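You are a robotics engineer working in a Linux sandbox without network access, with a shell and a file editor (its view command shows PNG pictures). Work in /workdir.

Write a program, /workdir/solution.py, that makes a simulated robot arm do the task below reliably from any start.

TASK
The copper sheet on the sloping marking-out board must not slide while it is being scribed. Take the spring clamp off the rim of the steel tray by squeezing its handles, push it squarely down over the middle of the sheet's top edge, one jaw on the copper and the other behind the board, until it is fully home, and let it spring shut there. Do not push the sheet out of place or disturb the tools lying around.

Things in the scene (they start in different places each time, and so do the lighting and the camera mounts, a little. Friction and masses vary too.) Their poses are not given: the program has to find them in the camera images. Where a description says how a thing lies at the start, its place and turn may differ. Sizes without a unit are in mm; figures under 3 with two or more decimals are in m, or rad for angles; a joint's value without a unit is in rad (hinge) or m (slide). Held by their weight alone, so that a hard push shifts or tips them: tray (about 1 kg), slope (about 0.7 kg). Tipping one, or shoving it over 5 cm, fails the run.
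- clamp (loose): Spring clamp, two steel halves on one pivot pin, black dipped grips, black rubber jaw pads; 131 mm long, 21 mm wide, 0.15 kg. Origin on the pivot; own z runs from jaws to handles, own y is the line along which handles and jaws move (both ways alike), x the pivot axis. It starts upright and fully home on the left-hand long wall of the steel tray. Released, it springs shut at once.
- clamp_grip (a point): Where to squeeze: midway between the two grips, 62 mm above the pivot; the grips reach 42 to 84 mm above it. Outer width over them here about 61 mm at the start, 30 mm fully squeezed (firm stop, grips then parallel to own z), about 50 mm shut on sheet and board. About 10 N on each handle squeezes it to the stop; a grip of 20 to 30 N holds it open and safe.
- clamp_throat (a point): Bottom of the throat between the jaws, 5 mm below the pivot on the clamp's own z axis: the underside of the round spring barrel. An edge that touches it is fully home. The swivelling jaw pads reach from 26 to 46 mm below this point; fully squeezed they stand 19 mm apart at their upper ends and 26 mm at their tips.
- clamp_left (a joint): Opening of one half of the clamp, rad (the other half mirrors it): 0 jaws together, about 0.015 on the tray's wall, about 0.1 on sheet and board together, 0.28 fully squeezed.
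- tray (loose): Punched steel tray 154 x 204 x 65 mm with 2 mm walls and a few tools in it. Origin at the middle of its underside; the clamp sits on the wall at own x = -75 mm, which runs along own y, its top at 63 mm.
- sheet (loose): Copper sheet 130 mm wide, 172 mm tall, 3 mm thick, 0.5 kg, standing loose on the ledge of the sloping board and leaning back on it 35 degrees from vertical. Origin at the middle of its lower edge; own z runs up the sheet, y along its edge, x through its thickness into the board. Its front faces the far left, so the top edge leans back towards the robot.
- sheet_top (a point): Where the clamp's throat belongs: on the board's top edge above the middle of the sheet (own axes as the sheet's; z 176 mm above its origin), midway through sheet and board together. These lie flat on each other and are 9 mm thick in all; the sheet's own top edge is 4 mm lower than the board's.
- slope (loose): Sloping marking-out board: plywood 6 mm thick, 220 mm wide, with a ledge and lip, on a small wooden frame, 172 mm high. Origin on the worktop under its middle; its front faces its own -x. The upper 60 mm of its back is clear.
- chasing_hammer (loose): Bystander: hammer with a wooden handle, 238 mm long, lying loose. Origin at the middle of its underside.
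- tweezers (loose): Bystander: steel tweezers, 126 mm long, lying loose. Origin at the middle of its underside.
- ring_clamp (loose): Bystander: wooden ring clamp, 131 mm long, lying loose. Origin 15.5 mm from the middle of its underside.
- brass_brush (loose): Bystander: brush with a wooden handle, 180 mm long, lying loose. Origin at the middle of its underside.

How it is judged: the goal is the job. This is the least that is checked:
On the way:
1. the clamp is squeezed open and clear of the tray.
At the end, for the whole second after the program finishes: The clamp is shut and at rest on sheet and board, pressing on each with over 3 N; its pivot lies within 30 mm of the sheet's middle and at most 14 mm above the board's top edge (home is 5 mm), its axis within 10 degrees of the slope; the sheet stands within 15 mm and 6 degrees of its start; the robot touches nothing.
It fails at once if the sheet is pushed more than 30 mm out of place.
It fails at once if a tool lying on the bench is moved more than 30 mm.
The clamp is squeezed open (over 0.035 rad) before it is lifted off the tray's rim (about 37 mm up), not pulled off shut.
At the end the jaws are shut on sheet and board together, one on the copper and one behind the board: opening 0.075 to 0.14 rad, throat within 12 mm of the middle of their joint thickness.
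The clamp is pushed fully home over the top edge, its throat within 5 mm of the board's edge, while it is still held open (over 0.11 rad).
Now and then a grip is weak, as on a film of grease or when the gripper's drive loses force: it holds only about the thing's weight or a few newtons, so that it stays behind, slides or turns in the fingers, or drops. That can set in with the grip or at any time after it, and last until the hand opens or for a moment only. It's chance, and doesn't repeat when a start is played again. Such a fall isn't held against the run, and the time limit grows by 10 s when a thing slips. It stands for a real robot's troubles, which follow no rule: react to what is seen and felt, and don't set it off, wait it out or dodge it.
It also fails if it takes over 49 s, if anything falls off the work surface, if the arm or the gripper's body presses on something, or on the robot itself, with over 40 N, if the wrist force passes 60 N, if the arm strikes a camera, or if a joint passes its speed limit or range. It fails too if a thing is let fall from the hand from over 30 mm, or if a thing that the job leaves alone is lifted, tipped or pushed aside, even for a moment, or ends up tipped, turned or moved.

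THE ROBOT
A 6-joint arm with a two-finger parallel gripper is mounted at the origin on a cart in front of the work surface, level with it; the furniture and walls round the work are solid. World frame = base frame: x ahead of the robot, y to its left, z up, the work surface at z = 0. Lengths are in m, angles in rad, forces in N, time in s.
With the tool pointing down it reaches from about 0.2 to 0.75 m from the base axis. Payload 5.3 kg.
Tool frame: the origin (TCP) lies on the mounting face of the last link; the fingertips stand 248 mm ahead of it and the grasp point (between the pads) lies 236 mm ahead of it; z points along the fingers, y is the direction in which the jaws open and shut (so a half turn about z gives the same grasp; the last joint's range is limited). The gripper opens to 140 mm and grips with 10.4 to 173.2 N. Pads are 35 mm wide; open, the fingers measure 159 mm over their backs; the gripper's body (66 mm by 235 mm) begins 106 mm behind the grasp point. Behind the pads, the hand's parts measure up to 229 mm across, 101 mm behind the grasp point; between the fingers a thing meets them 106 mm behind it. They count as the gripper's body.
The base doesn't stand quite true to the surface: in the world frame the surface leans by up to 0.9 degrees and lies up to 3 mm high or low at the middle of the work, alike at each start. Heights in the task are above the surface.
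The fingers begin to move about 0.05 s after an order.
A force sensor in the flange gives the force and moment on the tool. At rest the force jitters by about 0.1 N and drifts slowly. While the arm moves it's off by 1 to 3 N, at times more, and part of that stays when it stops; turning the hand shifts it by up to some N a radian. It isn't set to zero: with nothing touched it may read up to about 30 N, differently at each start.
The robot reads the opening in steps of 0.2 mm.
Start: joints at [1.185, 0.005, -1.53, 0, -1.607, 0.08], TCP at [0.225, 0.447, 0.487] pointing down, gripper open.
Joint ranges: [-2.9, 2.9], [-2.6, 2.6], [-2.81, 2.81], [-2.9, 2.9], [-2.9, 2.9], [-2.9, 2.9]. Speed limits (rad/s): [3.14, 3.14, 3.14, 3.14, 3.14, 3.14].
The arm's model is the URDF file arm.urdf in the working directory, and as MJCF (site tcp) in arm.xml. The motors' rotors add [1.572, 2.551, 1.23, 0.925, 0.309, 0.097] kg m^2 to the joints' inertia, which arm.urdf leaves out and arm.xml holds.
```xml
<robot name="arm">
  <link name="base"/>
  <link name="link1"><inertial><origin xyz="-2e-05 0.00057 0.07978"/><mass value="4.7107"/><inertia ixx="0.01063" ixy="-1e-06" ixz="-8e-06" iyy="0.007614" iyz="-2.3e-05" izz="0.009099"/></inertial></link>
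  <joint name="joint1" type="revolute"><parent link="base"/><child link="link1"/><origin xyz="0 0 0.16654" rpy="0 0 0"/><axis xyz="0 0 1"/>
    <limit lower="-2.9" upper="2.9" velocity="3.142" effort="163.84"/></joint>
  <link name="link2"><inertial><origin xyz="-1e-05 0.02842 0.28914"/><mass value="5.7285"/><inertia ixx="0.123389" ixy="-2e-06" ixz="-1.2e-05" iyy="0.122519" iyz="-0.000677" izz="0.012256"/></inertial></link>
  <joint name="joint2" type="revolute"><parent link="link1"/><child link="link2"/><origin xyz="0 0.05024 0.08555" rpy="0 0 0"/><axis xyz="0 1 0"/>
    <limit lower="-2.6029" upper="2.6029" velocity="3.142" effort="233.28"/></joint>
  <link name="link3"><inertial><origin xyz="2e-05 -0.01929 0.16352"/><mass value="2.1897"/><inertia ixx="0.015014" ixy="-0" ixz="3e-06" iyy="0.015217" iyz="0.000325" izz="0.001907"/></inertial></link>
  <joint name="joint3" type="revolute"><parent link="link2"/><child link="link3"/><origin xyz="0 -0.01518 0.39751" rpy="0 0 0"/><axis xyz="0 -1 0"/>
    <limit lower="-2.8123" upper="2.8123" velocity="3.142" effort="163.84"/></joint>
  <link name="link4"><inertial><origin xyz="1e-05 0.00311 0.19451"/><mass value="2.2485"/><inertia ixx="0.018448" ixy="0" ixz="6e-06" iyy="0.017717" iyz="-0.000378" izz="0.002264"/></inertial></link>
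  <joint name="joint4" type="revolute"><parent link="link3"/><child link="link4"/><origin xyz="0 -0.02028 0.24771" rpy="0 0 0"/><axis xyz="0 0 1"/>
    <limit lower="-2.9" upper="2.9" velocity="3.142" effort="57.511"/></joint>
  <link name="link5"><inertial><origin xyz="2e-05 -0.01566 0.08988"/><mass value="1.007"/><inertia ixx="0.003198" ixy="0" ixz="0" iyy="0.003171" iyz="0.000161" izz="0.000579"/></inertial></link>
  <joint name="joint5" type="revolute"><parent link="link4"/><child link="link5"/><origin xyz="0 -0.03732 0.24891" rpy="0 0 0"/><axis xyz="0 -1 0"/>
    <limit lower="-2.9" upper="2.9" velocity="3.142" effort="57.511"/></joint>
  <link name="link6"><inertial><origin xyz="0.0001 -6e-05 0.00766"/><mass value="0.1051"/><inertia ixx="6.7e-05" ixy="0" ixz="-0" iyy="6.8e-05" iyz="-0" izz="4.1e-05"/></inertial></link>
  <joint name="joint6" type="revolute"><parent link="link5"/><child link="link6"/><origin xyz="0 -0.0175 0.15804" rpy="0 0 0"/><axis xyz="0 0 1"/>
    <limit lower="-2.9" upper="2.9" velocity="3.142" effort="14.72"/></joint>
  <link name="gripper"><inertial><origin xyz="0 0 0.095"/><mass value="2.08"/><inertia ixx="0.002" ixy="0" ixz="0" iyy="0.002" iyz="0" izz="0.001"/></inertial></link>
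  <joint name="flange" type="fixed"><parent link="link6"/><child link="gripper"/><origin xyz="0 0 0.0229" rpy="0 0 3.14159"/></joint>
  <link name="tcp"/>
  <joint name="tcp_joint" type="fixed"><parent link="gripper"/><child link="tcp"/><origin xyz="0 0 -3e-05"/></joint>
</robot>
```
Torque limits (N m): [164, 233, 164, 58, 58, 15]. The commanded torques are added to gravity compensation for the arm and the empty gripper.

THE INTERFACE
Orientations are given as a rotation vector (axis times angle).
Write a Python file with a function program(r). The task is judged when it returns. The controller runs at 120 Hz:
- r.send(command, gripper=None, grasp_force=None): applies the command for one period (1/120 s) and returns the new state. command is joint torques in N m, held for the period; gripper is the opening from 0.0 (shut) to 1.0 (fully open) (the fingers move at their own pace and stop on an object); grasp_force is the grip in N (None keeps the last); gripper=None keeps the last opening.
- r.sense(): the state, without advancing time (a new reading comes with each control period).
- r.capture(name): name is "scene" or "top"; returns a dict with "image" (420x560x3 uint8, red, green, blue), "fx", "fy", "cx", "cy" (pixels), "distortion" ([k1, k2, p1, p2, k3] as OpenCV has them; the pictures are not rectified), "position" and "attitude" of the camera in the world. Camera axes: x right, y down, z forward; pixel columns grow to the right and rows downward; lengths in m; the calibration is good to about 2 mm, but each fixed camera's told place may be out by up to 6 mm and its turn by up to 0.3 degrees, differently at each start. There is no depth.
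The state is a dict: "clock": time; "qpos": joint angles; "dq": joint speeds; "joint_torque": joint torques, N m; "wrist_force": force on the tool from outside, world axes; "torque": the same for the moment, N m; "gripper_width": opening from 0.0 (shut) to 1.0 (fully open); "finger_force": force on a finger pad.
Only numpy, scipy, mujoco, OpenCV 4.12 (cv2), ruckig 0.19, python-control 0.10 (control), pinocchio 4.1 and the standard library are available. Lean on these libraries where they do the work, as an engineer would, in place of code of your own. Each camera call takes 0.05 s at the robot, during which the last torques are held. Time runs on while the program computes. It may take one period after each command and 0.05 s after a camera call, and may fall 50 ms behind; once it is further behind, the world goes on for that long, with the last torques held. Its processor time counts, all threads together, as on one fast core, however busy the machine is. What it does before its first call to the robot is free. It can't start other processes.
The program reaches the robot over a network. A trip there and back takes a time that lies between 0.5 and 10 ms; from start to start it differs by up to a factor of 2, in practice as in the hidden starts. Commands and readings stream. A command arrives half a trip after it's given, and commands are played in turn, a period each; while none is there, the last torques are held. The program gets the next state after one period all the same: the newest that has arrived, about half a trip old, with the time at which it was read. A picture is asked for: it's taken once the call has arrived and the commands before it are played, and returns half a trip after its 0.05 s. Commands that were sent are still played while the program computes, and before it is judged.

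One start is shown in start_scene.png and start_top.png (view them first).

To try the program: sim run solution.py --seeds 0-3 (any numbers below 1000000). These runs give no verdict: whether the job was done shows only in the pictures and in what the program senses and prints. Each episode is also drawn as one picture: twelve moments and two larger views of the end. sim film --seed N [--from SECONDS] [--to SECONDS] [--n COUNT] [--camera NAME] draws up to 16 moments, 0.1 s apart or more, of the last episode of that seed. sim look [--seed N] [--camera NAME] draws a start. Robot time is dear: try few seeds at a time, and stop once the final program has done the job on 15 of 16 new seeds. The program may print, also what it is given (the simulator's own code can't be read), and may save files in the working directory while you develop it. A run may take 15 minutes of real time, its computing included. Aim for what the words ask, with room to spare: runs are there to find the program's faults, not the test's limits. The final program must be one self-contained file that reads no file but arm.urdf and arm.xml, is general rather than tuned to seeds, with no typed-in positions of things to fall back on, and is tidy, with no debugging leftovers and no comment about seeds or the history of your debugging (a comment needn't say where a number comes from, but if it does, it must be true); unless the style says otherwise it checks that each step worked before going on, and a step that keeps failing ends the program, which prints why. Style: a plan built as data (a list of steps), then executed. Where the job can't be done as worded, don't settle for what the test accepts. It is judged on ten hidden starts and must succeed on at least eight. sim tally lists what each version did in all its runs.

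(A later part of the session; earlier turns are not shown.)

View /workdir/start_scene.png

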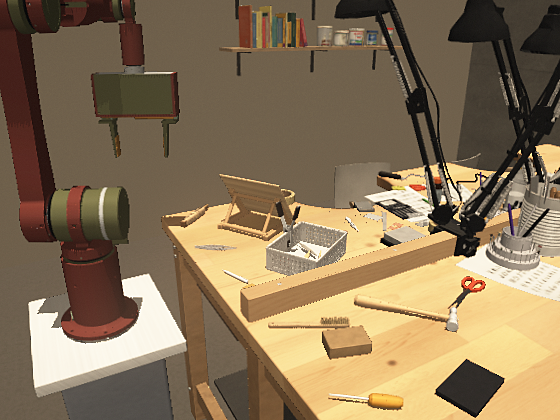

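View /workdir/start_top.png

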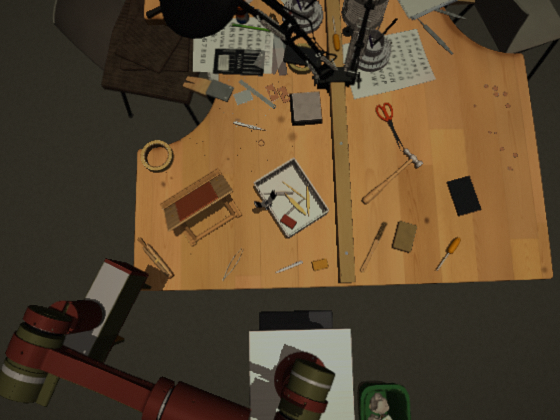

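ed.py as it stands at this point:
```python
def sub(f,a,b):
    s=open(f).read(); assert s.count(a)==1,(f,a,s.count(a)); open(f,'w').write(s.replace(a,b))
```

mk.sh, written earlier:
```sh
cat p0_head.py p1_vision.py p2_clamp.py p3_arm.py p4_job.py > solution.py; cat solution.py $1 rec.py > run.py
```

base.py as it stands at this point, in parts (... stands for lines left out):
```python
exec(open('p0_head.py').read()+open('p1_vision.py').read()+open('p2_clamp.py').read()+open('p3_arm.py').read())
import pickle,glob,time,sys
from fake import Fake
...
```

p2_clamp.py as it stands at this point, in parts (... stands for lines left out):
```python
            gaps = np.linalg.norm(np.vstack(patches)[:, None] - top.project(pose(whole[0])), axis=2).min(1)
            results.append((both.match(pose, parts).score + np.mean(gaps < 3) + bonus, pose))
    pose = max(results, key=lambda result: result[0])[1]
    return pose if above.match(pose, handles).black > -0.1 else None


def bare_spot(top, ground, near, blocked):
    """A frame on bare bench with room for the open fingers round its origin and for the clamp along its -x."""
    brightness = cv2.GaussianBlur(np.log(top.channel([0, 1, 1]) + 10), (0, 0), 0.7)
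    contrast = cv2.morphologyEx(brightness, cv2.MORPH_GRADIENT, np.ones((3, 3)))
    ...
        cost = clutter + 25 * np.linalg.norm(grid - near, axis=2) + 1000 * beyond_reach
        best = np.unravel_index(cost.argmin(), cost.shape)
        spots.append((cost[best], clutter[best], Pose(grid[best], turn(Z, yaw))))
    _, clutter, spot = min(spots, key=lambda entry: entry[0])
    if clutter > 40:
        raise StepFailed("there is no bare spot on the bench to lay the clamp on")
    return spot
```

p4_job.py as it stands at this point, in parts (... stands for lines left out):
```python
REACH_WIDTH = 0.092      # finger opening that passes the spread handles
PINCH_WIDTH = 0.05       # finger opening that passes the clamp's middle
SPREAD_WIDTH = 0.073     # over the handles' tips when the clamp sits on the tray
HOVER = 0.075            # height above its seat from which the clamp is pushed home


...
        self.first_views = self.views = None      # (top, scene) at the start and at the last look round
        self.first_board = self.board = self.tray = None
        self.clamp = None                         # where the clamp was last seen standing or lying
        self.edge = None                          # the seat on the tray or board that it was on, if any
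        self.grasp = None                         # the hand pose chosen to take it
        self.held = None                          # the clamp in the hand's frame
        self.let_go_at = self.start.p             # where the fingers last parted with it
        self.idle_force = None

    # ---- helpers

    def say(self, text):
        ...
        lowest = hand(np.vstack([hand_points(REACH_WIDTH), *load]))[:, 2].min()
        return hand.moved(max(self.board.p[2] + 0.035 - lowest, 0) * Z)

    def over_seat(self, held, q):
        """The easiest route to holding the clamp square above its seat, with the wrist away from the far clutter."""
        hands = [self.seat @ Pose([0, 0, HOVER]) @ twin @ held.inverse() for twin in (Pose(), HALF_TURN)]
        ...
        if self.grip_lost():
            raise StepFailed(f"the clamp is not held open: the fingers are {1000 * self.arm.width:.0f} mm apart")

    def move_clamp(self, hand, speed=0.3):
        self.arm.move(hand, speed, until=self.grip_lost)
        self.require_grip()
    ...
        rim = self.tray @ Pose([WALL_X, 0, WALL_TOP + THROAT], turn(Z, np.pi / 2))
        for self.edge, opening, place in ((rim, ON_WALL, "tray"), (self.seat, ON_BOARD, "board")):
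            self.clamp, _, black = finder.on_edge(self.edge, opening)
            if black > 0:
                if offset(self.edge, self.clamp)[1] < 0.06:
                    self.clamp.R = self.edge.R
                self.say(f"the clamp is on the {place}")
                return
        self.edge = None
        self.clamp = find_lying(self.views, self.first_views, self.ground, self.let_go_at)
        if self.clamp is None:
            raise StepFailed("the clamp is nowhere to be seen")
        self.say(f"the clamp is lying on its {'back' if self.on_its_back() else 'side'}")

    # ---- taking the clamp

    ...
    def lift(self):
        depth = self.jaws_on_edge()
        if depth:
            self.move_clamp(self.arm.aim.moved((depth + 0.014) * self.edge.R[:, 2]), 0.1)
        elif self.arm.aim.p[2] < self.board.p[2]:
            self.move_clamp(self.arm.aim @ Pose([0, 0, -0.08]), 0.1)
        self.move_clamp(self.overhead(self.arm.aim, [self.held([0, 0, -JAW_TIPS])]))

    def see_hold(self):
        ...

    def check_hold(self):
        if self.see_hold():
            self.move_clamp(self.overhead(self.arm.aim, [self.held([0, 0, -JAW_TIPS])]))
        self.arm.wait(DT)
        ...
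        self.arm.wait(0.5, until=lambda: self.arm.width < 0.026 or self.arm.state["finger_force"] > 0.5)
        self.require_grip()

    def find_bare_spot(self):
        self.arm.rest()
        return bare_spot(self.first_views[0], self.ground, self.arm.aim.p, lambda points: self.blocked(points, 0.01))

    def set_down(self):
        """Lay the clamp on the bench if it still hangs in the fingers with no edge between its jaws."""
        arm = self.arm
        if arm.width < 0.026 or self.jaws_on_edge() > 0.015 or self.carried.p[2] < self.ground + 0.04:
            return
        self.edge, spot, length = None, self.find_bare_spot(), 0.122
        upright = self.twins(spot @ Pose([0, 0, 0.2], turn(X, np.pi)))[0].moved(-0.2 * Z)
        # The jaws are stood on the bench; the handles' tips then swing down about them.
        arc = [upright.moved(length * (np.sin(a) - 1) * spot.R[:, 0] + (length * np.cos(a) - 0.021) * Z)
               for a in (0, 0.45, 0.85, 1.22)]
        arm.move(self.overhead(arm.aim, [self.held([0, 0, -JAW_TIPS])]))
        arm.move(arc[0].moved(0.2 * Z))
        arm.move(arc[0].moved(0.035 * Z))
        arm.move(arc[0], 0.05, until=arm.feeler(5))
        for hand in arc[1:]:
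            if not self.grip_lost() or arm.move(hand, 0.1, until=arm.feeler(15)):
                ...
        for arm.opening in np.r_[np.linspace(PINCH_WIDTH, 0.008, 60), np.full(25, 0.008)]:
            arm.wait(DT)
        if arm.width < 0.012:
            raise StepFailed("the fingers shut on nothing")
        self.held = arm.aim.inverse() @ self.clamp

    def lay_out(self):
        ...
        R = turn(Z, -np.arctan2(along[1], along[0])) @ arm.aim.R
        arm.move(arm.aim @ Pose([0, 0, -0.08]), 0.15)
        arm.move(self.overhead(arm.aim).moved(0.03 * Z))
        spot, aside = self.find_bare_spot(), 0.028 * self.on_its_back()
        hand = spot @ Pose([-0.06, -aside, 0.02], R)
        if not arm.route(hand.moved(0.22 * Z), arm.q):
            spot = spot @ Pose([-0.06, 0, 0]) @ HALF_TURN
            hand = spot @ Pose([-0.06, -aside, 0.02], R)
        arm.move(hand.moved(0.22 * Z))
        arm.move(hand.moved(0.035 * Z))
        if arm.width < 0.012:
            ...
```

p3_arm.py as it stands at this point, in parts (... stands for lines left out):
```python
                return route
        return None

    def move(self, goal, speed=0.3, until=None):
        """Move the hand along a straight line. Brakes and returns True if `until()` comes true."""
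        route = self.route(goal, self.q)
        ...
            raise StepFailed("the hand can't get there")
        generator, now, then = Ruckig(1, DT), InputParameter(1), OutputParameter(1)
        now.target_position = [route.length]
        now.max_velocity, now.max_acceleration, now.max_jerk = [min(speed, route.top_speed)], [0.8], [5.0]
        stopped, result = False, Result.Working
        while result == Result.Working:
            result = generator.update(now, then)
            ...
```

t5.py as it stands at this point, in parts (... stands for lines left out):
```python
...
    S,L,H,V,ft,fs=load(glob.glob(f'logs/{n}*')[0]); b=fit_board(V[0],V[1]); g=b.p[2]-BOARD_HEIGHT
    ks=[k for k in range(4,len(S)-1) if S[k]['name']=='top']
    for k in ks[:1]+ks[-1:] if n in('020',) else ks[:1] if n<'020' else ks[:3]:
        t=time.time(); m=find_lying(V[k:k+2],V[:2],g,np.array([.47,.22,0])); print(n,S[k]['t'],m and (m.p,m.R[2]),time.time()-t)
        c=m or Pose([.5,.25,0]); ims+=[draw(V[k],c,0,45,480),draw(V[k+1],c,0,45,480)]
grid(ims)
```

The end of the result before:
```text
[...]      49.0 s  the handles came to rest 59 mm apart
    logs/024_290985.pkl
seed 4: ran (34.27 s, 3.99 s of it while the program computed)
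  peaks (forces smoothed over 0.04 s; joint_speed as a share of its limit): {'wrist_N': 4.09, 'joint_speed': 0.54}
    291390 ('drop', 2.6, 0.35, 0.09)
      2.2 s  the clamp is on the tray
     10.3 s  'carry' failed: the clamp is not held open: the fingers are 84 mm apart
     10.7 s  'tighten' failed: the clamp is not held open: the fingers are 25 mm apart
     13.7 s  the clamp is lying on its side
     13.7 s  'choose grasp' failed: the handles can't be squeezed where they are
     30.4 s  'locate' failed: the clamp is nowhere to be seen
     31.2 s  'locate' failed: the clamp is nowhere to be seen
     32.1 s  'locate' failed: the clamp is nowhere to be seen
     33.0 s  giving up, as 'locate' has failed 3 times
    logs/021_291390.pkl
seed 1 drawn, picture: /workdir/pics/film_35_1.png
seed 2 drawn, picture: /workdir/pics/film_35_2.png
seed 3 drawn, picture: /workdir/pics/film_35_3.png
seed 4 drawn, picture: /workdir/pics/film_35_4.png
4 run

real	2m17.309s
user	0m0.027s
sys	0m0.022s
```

```bash
cd /workdir; sim film --seed 4 --from 14 --to 30 --n 16 --camera scene; python t5.py 021 023 024
```

View /workdir/t.png

View /workdir/pics/film_35_2.png

View /workdir/pics/film_35_4.png

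```text
picture: /workdir/pics/part_0_4.png
021 13.8 (array([0.4706, 0.24  , 0.0128]), array([-0.9596,  0.2732,  0.0674])) 0.36067867279052734
021 30.45 None 0.3788893222808838
021 31.3083 None 0.3571140766143799
023 13.0833 None 0.3355143070220947
023 32.4833 (array([0.4645, 0.0901, 0.0065]), array([-1.,  0.,  0.])) 0.34821581840515137
024 13.3167 (array([0.4467, 0.215 , 0.0159]), array([-0.0289,  0.977 ,  0.2114])) 0.3283414840698242
024 30.425 (array([0.417 , 0.1693, 0.0071]), array([-1.,  0.,  0.])) 0.35808658599853516
```

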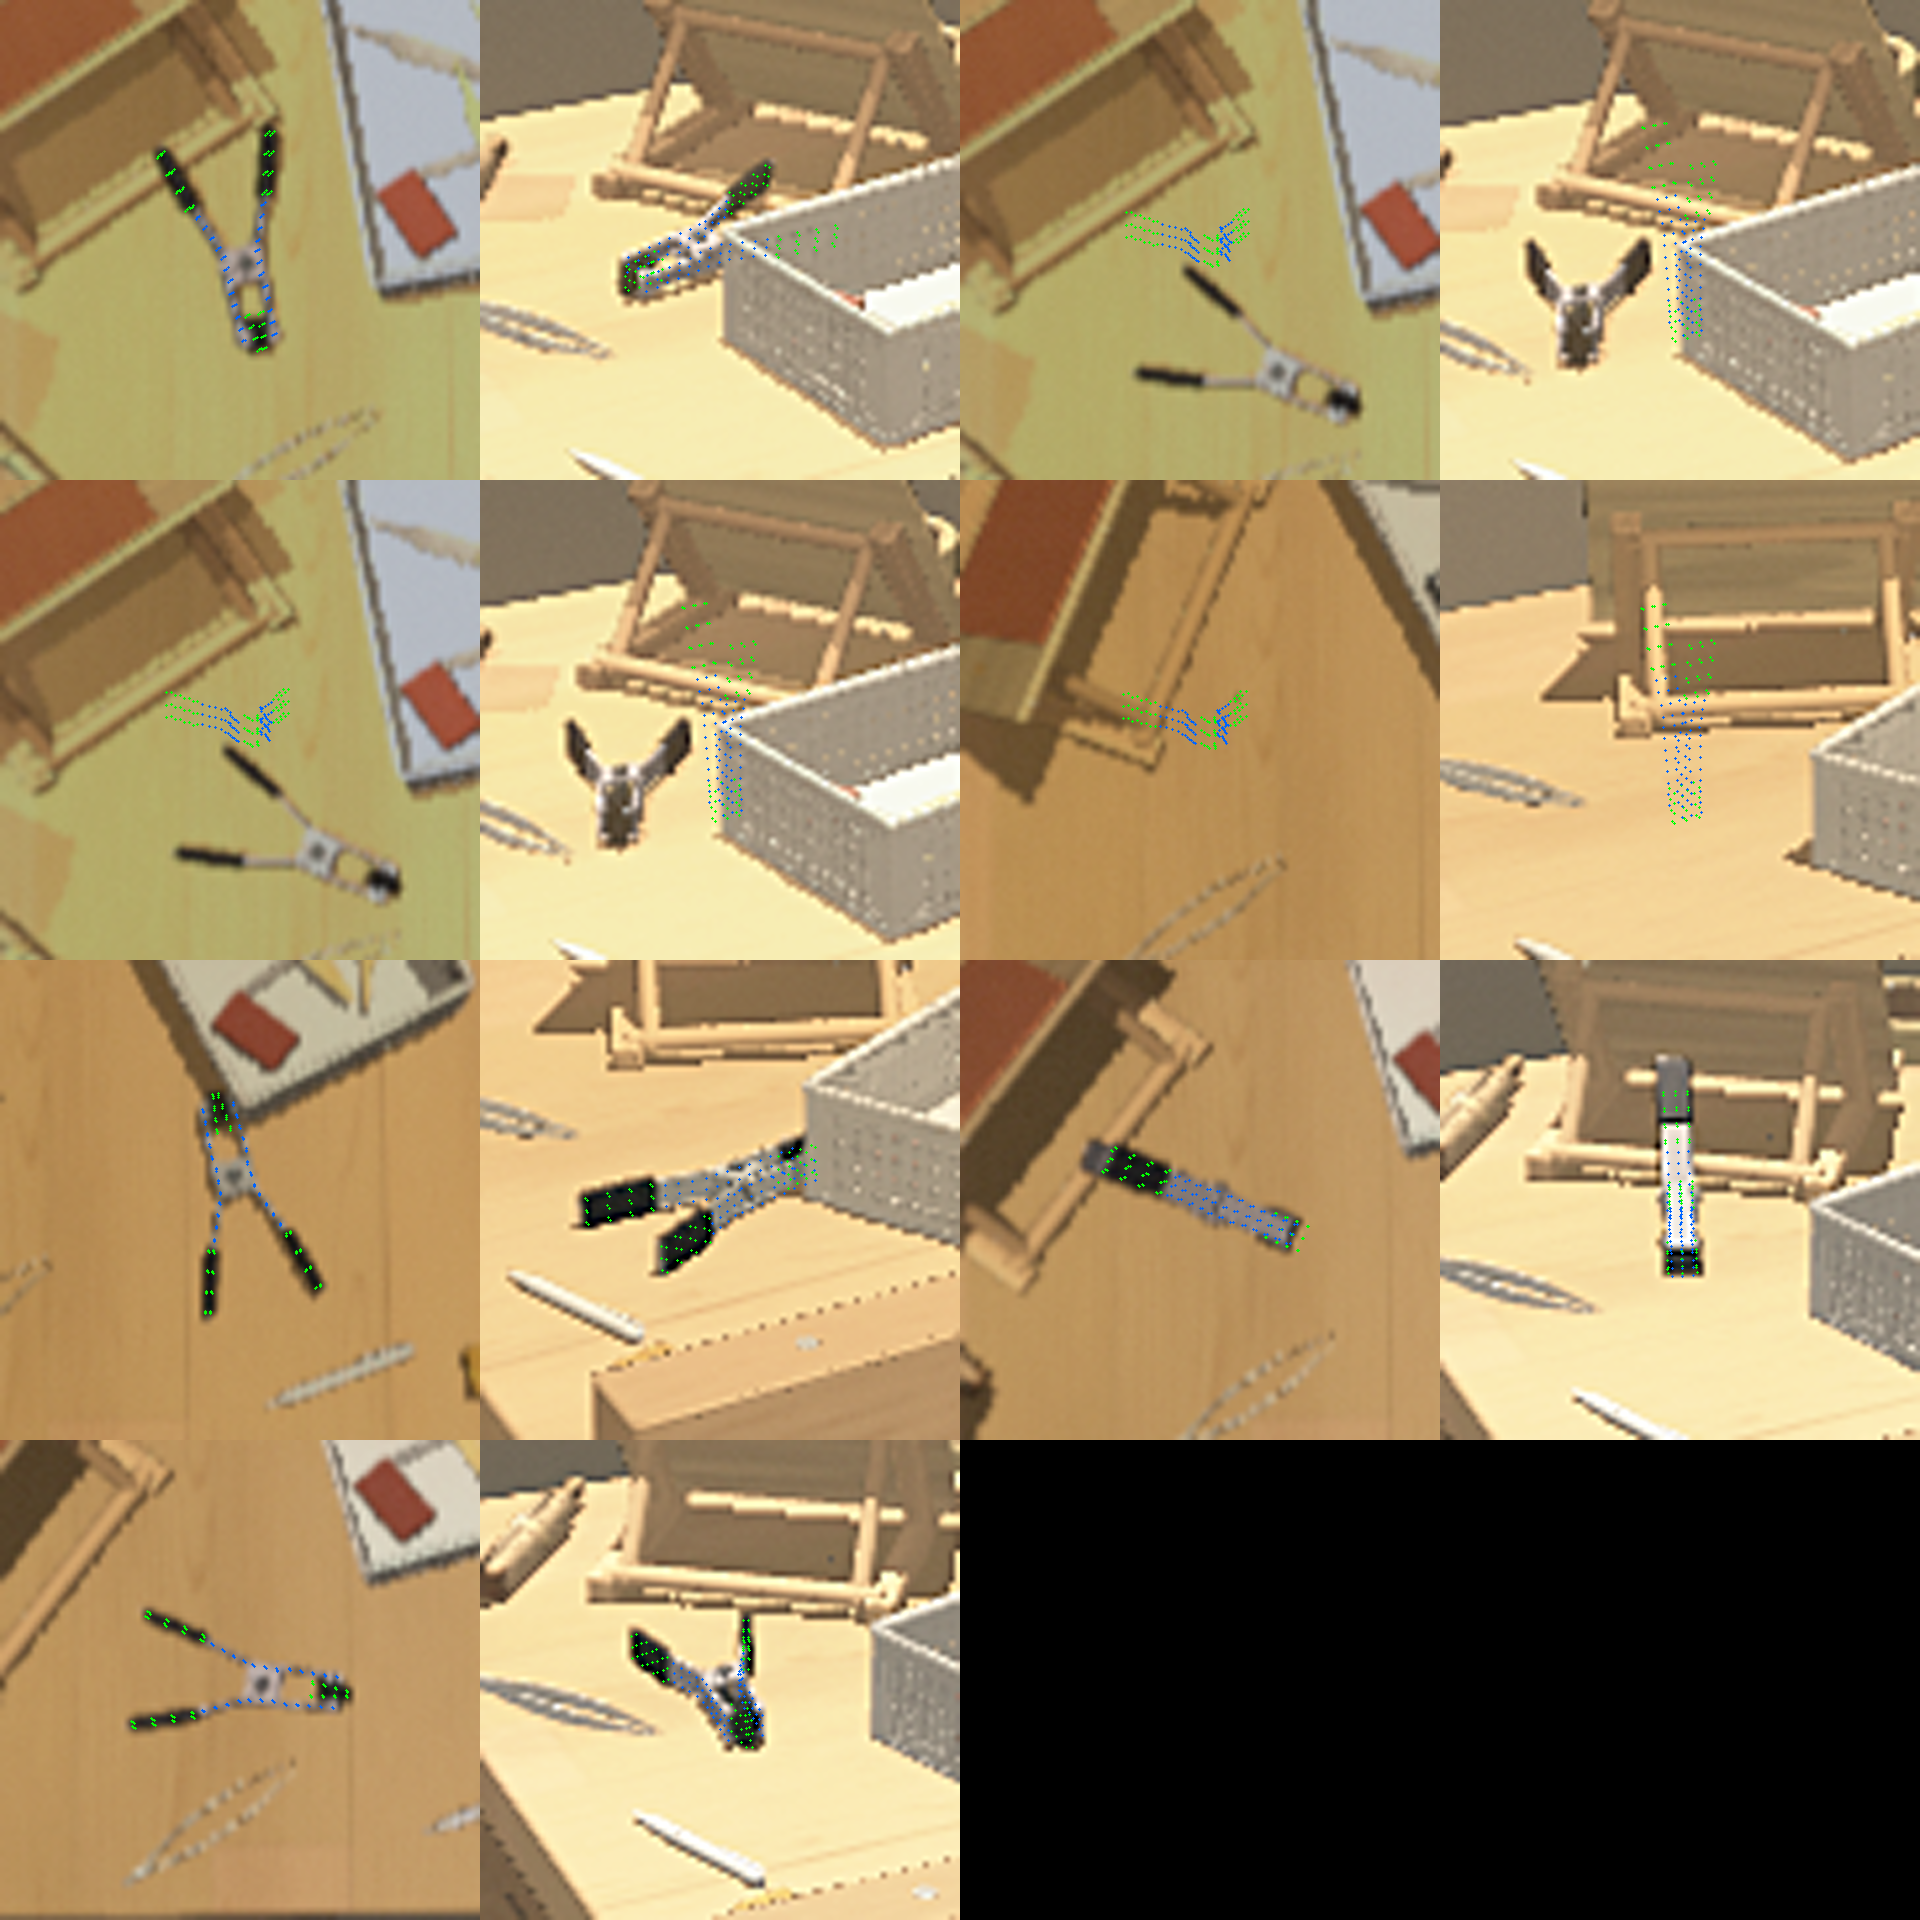

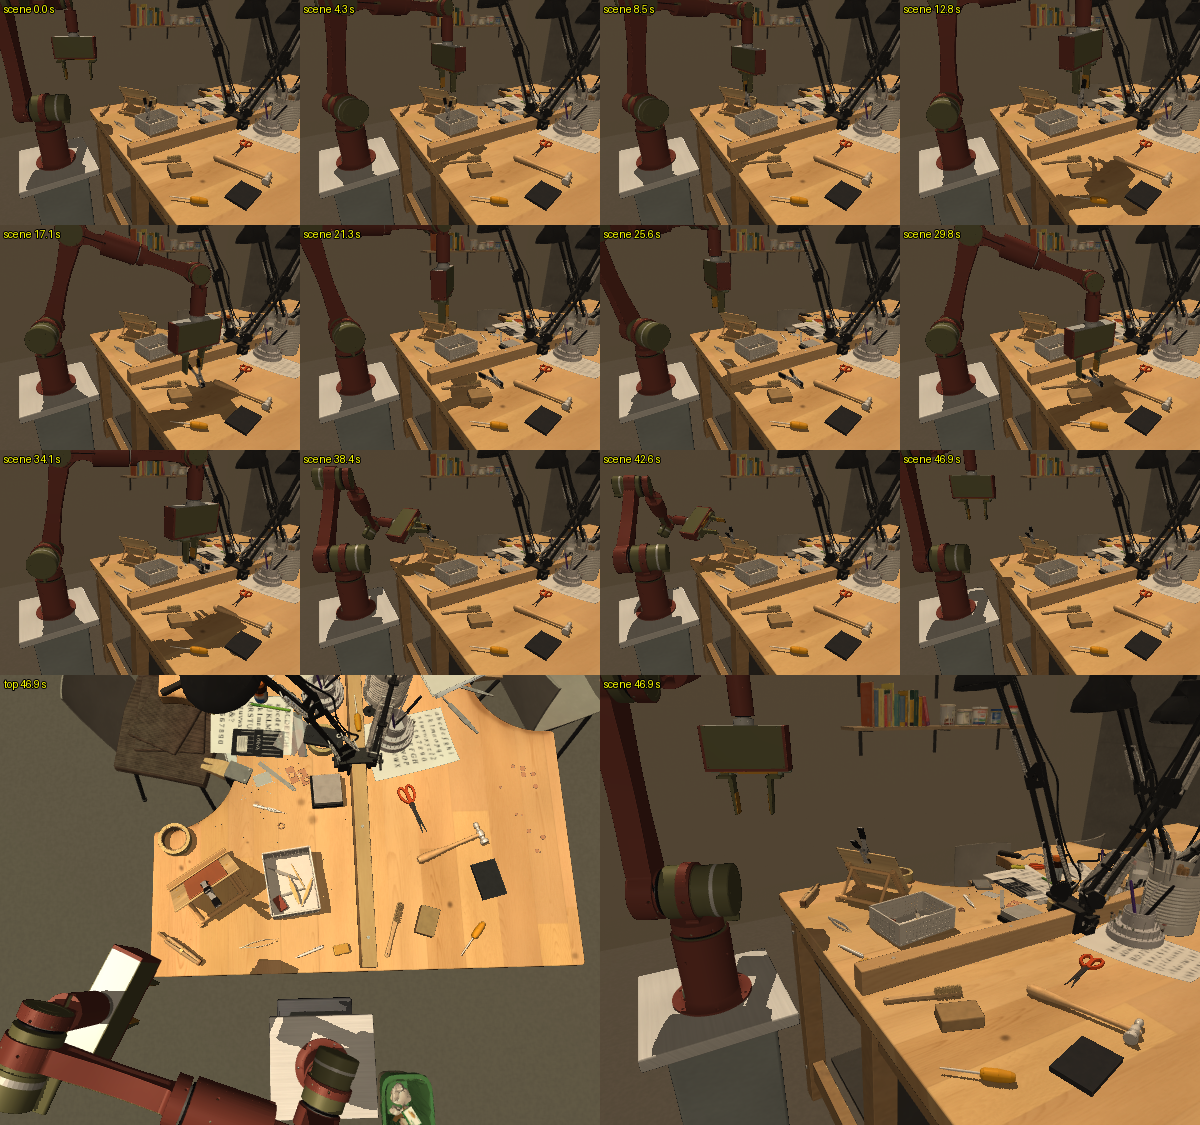

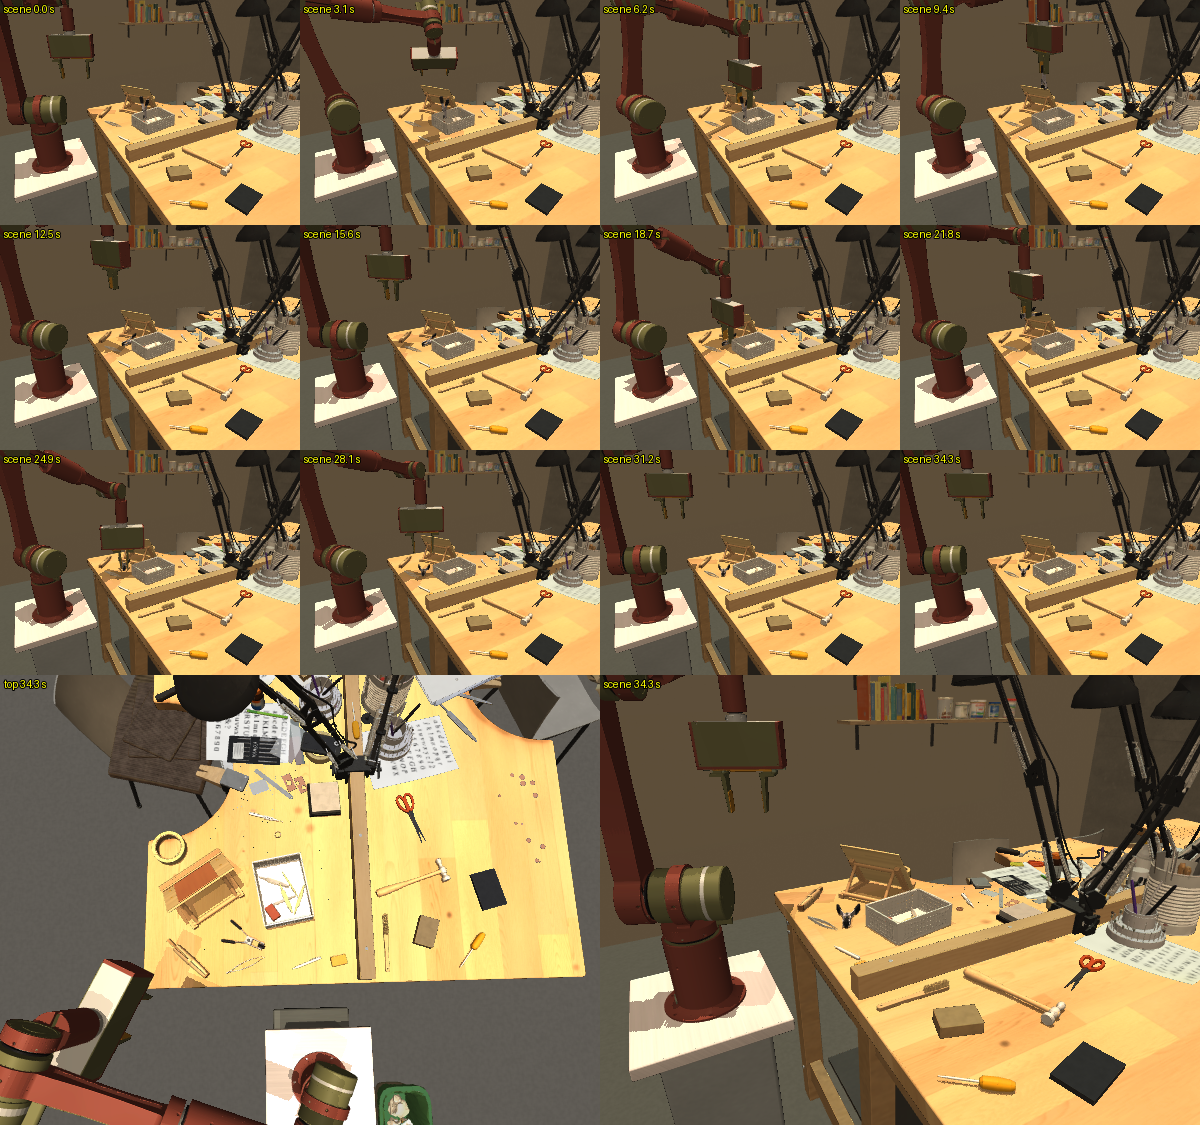

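```bash
cd /workdir; python - <<'E'
from ed import sub
sub('p2_clamp.py','above.match(pose, handles).black > -0.1','above.match(pose, handles).black > -0.55')
sub('p2_clamp.py','''def bare_spot(top, ground, near, blocked):
    """A frame on bare bench with room for the open fingers round its origin and for the clamp along its -x."""''','''def bare_spots(top, ground, near, blocked):
    """Frames on bare bench, best first, with room for the hand round the origin and for the clamp along -x."""''')
sub('p2_clamp.py','''    _, clutter, spot = min(spots, key=lambda entry: entry[0])
    if clutter > 40:
        raise StepFailed("there is no bare spot on the bench to lay the clamp on")
    return spot
''','''    return [spot for _, clutter, spot in sorted(spots, key=lambda entry: entry[0]) if clutter < 40]
''')
sub('p4_job.py','''    def find_bare_spot(self):
        self.arm.rest()
        return bare_spot(self.first_views[0], self.ground, self.arm.aim.p, lambda points: self.blocked(points, 0.01))
''','''    def find_bare_spot(self, turns):
        """A bare spot on the bench, and one of these turns relative to it in which the hand can get there."""
        arm = self.arm
        arm.rest()
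        for spot in bare_spots(self.first_views[0], self.ground, arm.aim.p, lambda points: self.blocked(points, 0.01)):
            routes = [(arm.route(spot @ Pose([-0.06, 0, 0.25], R), arm.q), R) for R in turns]
            if any(route for route, _ in routes):
                return spot, min(routes, key=lambda entry: entry[0].length if entry[0] else np.inf)[1]
        raise StepFailed("there is no bare spot on the bench to lay the clamp on")
''')
sub('p4_job.py','''        self.edge, spot, length = None, self.find_bare_spot(), 0.122
        upright = self.twins(spot @ Pose([0, 0, 0.2], turn(X, np.pi)))[0].moved(-0.2 * Z)
        # The jaws are stood on the bench; the handles' tips then swing down about them.
        arc = [upright.moved(length * (np.sin(a) - 1) * spot.R[:, 0] + (length * np.cos(a) - 0.021) * Z)
               for a in (0, 0.45, 0.85, 1.22)]
        arm.move(self.overhead(arm.aim, [self.held([0, 0, -JAW_TIPS])]))
        arm.move(arc[0].moved(0.2 * Z))
        arm.move(arc[0].moved(0.035 * Z))
''','''        self.edge = None
        spot, R = self.find_bare_spot([turn(X, np.pi), turn(Y, np.pi)])
        # The jaws are stood on the bench; the handles' tips, 122 mm from them, then swing down about them.
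        arc = [spot @ Pose([0.122 * (np.sin(a) - 1), 0, 0.122 * np.cos(a) - 0.021], R) for a in (0, 0.45, 0.85, 1.22)]
        for hand in self.clear_of_board(), arc[0].moved(0.2 * Z), arc[0].moved(0.035 * Z):
            arm.move(hand, CARRY_SPEED)
''')
sub('p4_job.py','''        spot, aside = self.find_bare_spot(), 0.028 * self.on_its_back()
        hand = spot @ Pose([-0.06, -aside, 0.02], R)
        if not arm.route(hand.moved(0.22 * Z), arm.q):
            spot = spot @ Pose([-0.06, 0, 0]) @ HALF_TURN
            hand = spot @ Pose([-0.06, -aside, 0.02], R)
''','''        spot, R = self.find_bare_spot([R])
        aside = 0.028 * self.on_its_back()
        hand = spot @ Pose([-0.06, -aside, 0.02], R)
''')
sub('p4_job.py','''            raise StepFailed("the fingers shut on nothing")
        self.held = arm.aim.inverse() @ self.clamp
''','''            raise StepFailed("the fingers shut on nothing")
''')
s=open('p4_job.py').read()
s=s.replace("self.overhead(self.arm.aim, [self.held([0, 0, -JAW_TIPS])])","self.clear_of_board()")
s=s.replace('''    def over_seat(self''','''    def clear_of_board(self):
        return self.overhead(self.arm.aim, [self.held([0, 0, -JAW_TIPS])])

    def over_seat(self''')
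s=s.replace("def move_clamp(self, hand, speed=0.3)","def move_clamp(self, hand, speed=CARRY_SPEED)")
s=s.replace("HOVER = 0.075 ","CARRY_SPEED = 0.3\nHOVER = 0.075 ")
s=s.replace("(depth + 0.014) * self.edge.R[:, 2]), 0.1)","(depth + 0.025) * self.edge.R[:, 2]), 0.12)")
s=s.replace("if black > 0:","if black > (-0.1 if self.grasp else -0.5):")
open('p4_job.py','w').write(s)
sub('p3_arm.py','speed=0.3, until','speed=0.45, until')
sub('p3_arm.py','''        now.max_velocity, now.max_acceleration, now.max_jerk = [min(speed, route.top_speed)], [0.8], [5.0]
''','''        now.max_velocity = [min(speed, route.top_speed)]
        now.max_acceleration, now.max_jerk = [3 * max(speed, 0.27)], [18 * max(speed, 0.27)]
''')
E
sed -i 's/np.array(\[.47,.22,0\])/np.array([.52,.16,0])/' t5.py; python t5.py 020 021 023
cat > probe.py <<'E'

_ph=Job.push_home
def probe(self):
    arm=self.arm; up,n=self.board.R[:,2],self.board.R[:,0]; start=arm.aim
    mid=start.moved((0.012-HOVER)*up); arm.move(mid,.04); out=[]
    for sg in (1,-1):
        arm.wait(.3); T=[]
        def tq(): T.append(arm.state['torque']@self.board.R[:,1]); return len(T)>30 and abs(np.mean(T[-5:])-np.mean(T[:30]))>.45
        hit=arm.move(mid.moved(sg*.009*n),.005,until=tq); out.append((hit,round(1e3*(arm.hand.p-mid.p)@n,1))); arm.move(mid,.02)
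    print('CLEARANCE',out); arm.move(start,.06); _ph(self)
PLAN[:]=[s._replace(action=probe) if s.name=='push home' else s for s in PLAN]
E
sh mk.sh probe.py; time sim run run.py --seeds 20-23 | grep -v -e printed -e drawn
```

View /workdir/t.png

```text
020 13.3583 (array([0.5987, 0.0668, 0.016 ]), array([0.0102, 0.977 , 0.2131])) 0.3520212173461914
020 44.575 (array([0.613 , 0.0759, 0.0165]), array([0.0243, 0.977 , 0.212 ])) 0.3885960578918457
021 13.8 (array([0.4706, 0.24  , 0.0128]), array([-0.9596,  0.2732,  0.0674])) 0.3537905216217041
021 30.45 (array([0.4197, 0.2061, 0.0053]), array([-1.,  0.,  0.])) 0.3486754894256592
021 31.3083 (array([0.4196, 0.2061, 0.0053]), array([-1.,  0.,  0.])) 0.3440861701965332
023 13.0833 (array([0.5984, 0.067 , 0.0159]), array([0.0102, 0.977 , 0.2131])) 0.34880948066711426
023 32.4833 (array([0.4645, 0.0901, 0.0065]), array([-1.,  0.,  0.])) 0.3465912342071533
seed 20: ran (26.27 s, 0.81 s of it while the program computed)
  peaks (forces smoothed over 0.04 s; joint_speed as a share of its limit): {'wrist_N': 4.28, 'joint_speed': 0.58}
      2.1 s  the clamp is on the tray
    CLEARANCE [(True, np.float64(5.2)), (True, np.float64(-6.8))]
     21.0 s  pushed home with 5.8 N, -0.9 mm from where the edge was seen
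     22.2 s  the handles came to rest 59 mm apart
     24.7 s  the clamp is seen +1 mm from the middle, -5 mm from home, 0 degrees askew; the sheet has moved 0.0 mm
     24.7 s  done
    logs/026_296103.pkl
seed 21: ran (9.66 s, 1.44 s of it while the program computed)
  peaks (forces smoothed over 0.04 s; joint_speed as a share of its limit): {'wrist_N': 3.47, 'joint_speed': 0.57}
      2.1 s  the clamp is on the tray
      2.1 s  'choose grasp' failed: the handles can't be squeezed where they are
      2.1 s  'pinch' failed: the clamp is still clipped on
      5.4 s  the clamp is on the tray
      5.4 s  'choose grasp' failed: the handles can't be squeezed where they are
      5.4 s  'pinch' failed: the clamp is still clipped on
      7.7 s  the clamp is on the tray
      7.7 s  'choose grasp' failed: the handles can't be squeezed where they are
      8.3 s  giving up, as 'choose grasp' has failed 3 times
    logs/025_288756.pkl
seed 22: ran (26.44 s, 0.62 s of it while the program computed)
  peaks (forces smoothed over 0.04 s; joint_speed as a share of its limit): {'wrist_N': 4.51, 'joint_speed': 0.58}
      2.0 s  the clamp is on the tray
    CLEARANCE [(True, np.float64(6.3)), (True, np.float64(-5.9))]
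     21.2 s  pushed home with 6.7 N, +0.2 mm from where the edge was seen
     22.5 s  the handles came to rest 59 mm apart
     24.9 s  the clamp is seen +0 mm from the middle, -3 mm from home, 0 degrees askew; the sheet has moved 0.2 mm
     24.9 s  done
    logs/028_292143.pkl
seed 23: ran (26.34 s, 0.68 s of it while the program computed)
  peaks (forces smoothed over 0.04 s; joint_speed as a share of its limit): {'wrist_N': 4.33, 'joint_speed': 0.57}
      2.0 s  the clamp is on the tray
    CLEARANCE [(True, np.float64(6.1)), (True, np.float64(-6.2))]
     20.9 s  pushed home with 5.8 N, +0.1 mm from where the edge was seen
     22.2 s  the handles came to rest 59 mm apart
     24.8 s  the clamp is seen -2 mm from the middle, -2 mm from home, 1 degrees askew; the sheet has moved 0.2 mm
     24.8 s  done
    logs/027_272999.pkl
4 run

real	1m31.622s
user	0m0.046s
sys	0m0.020s
```

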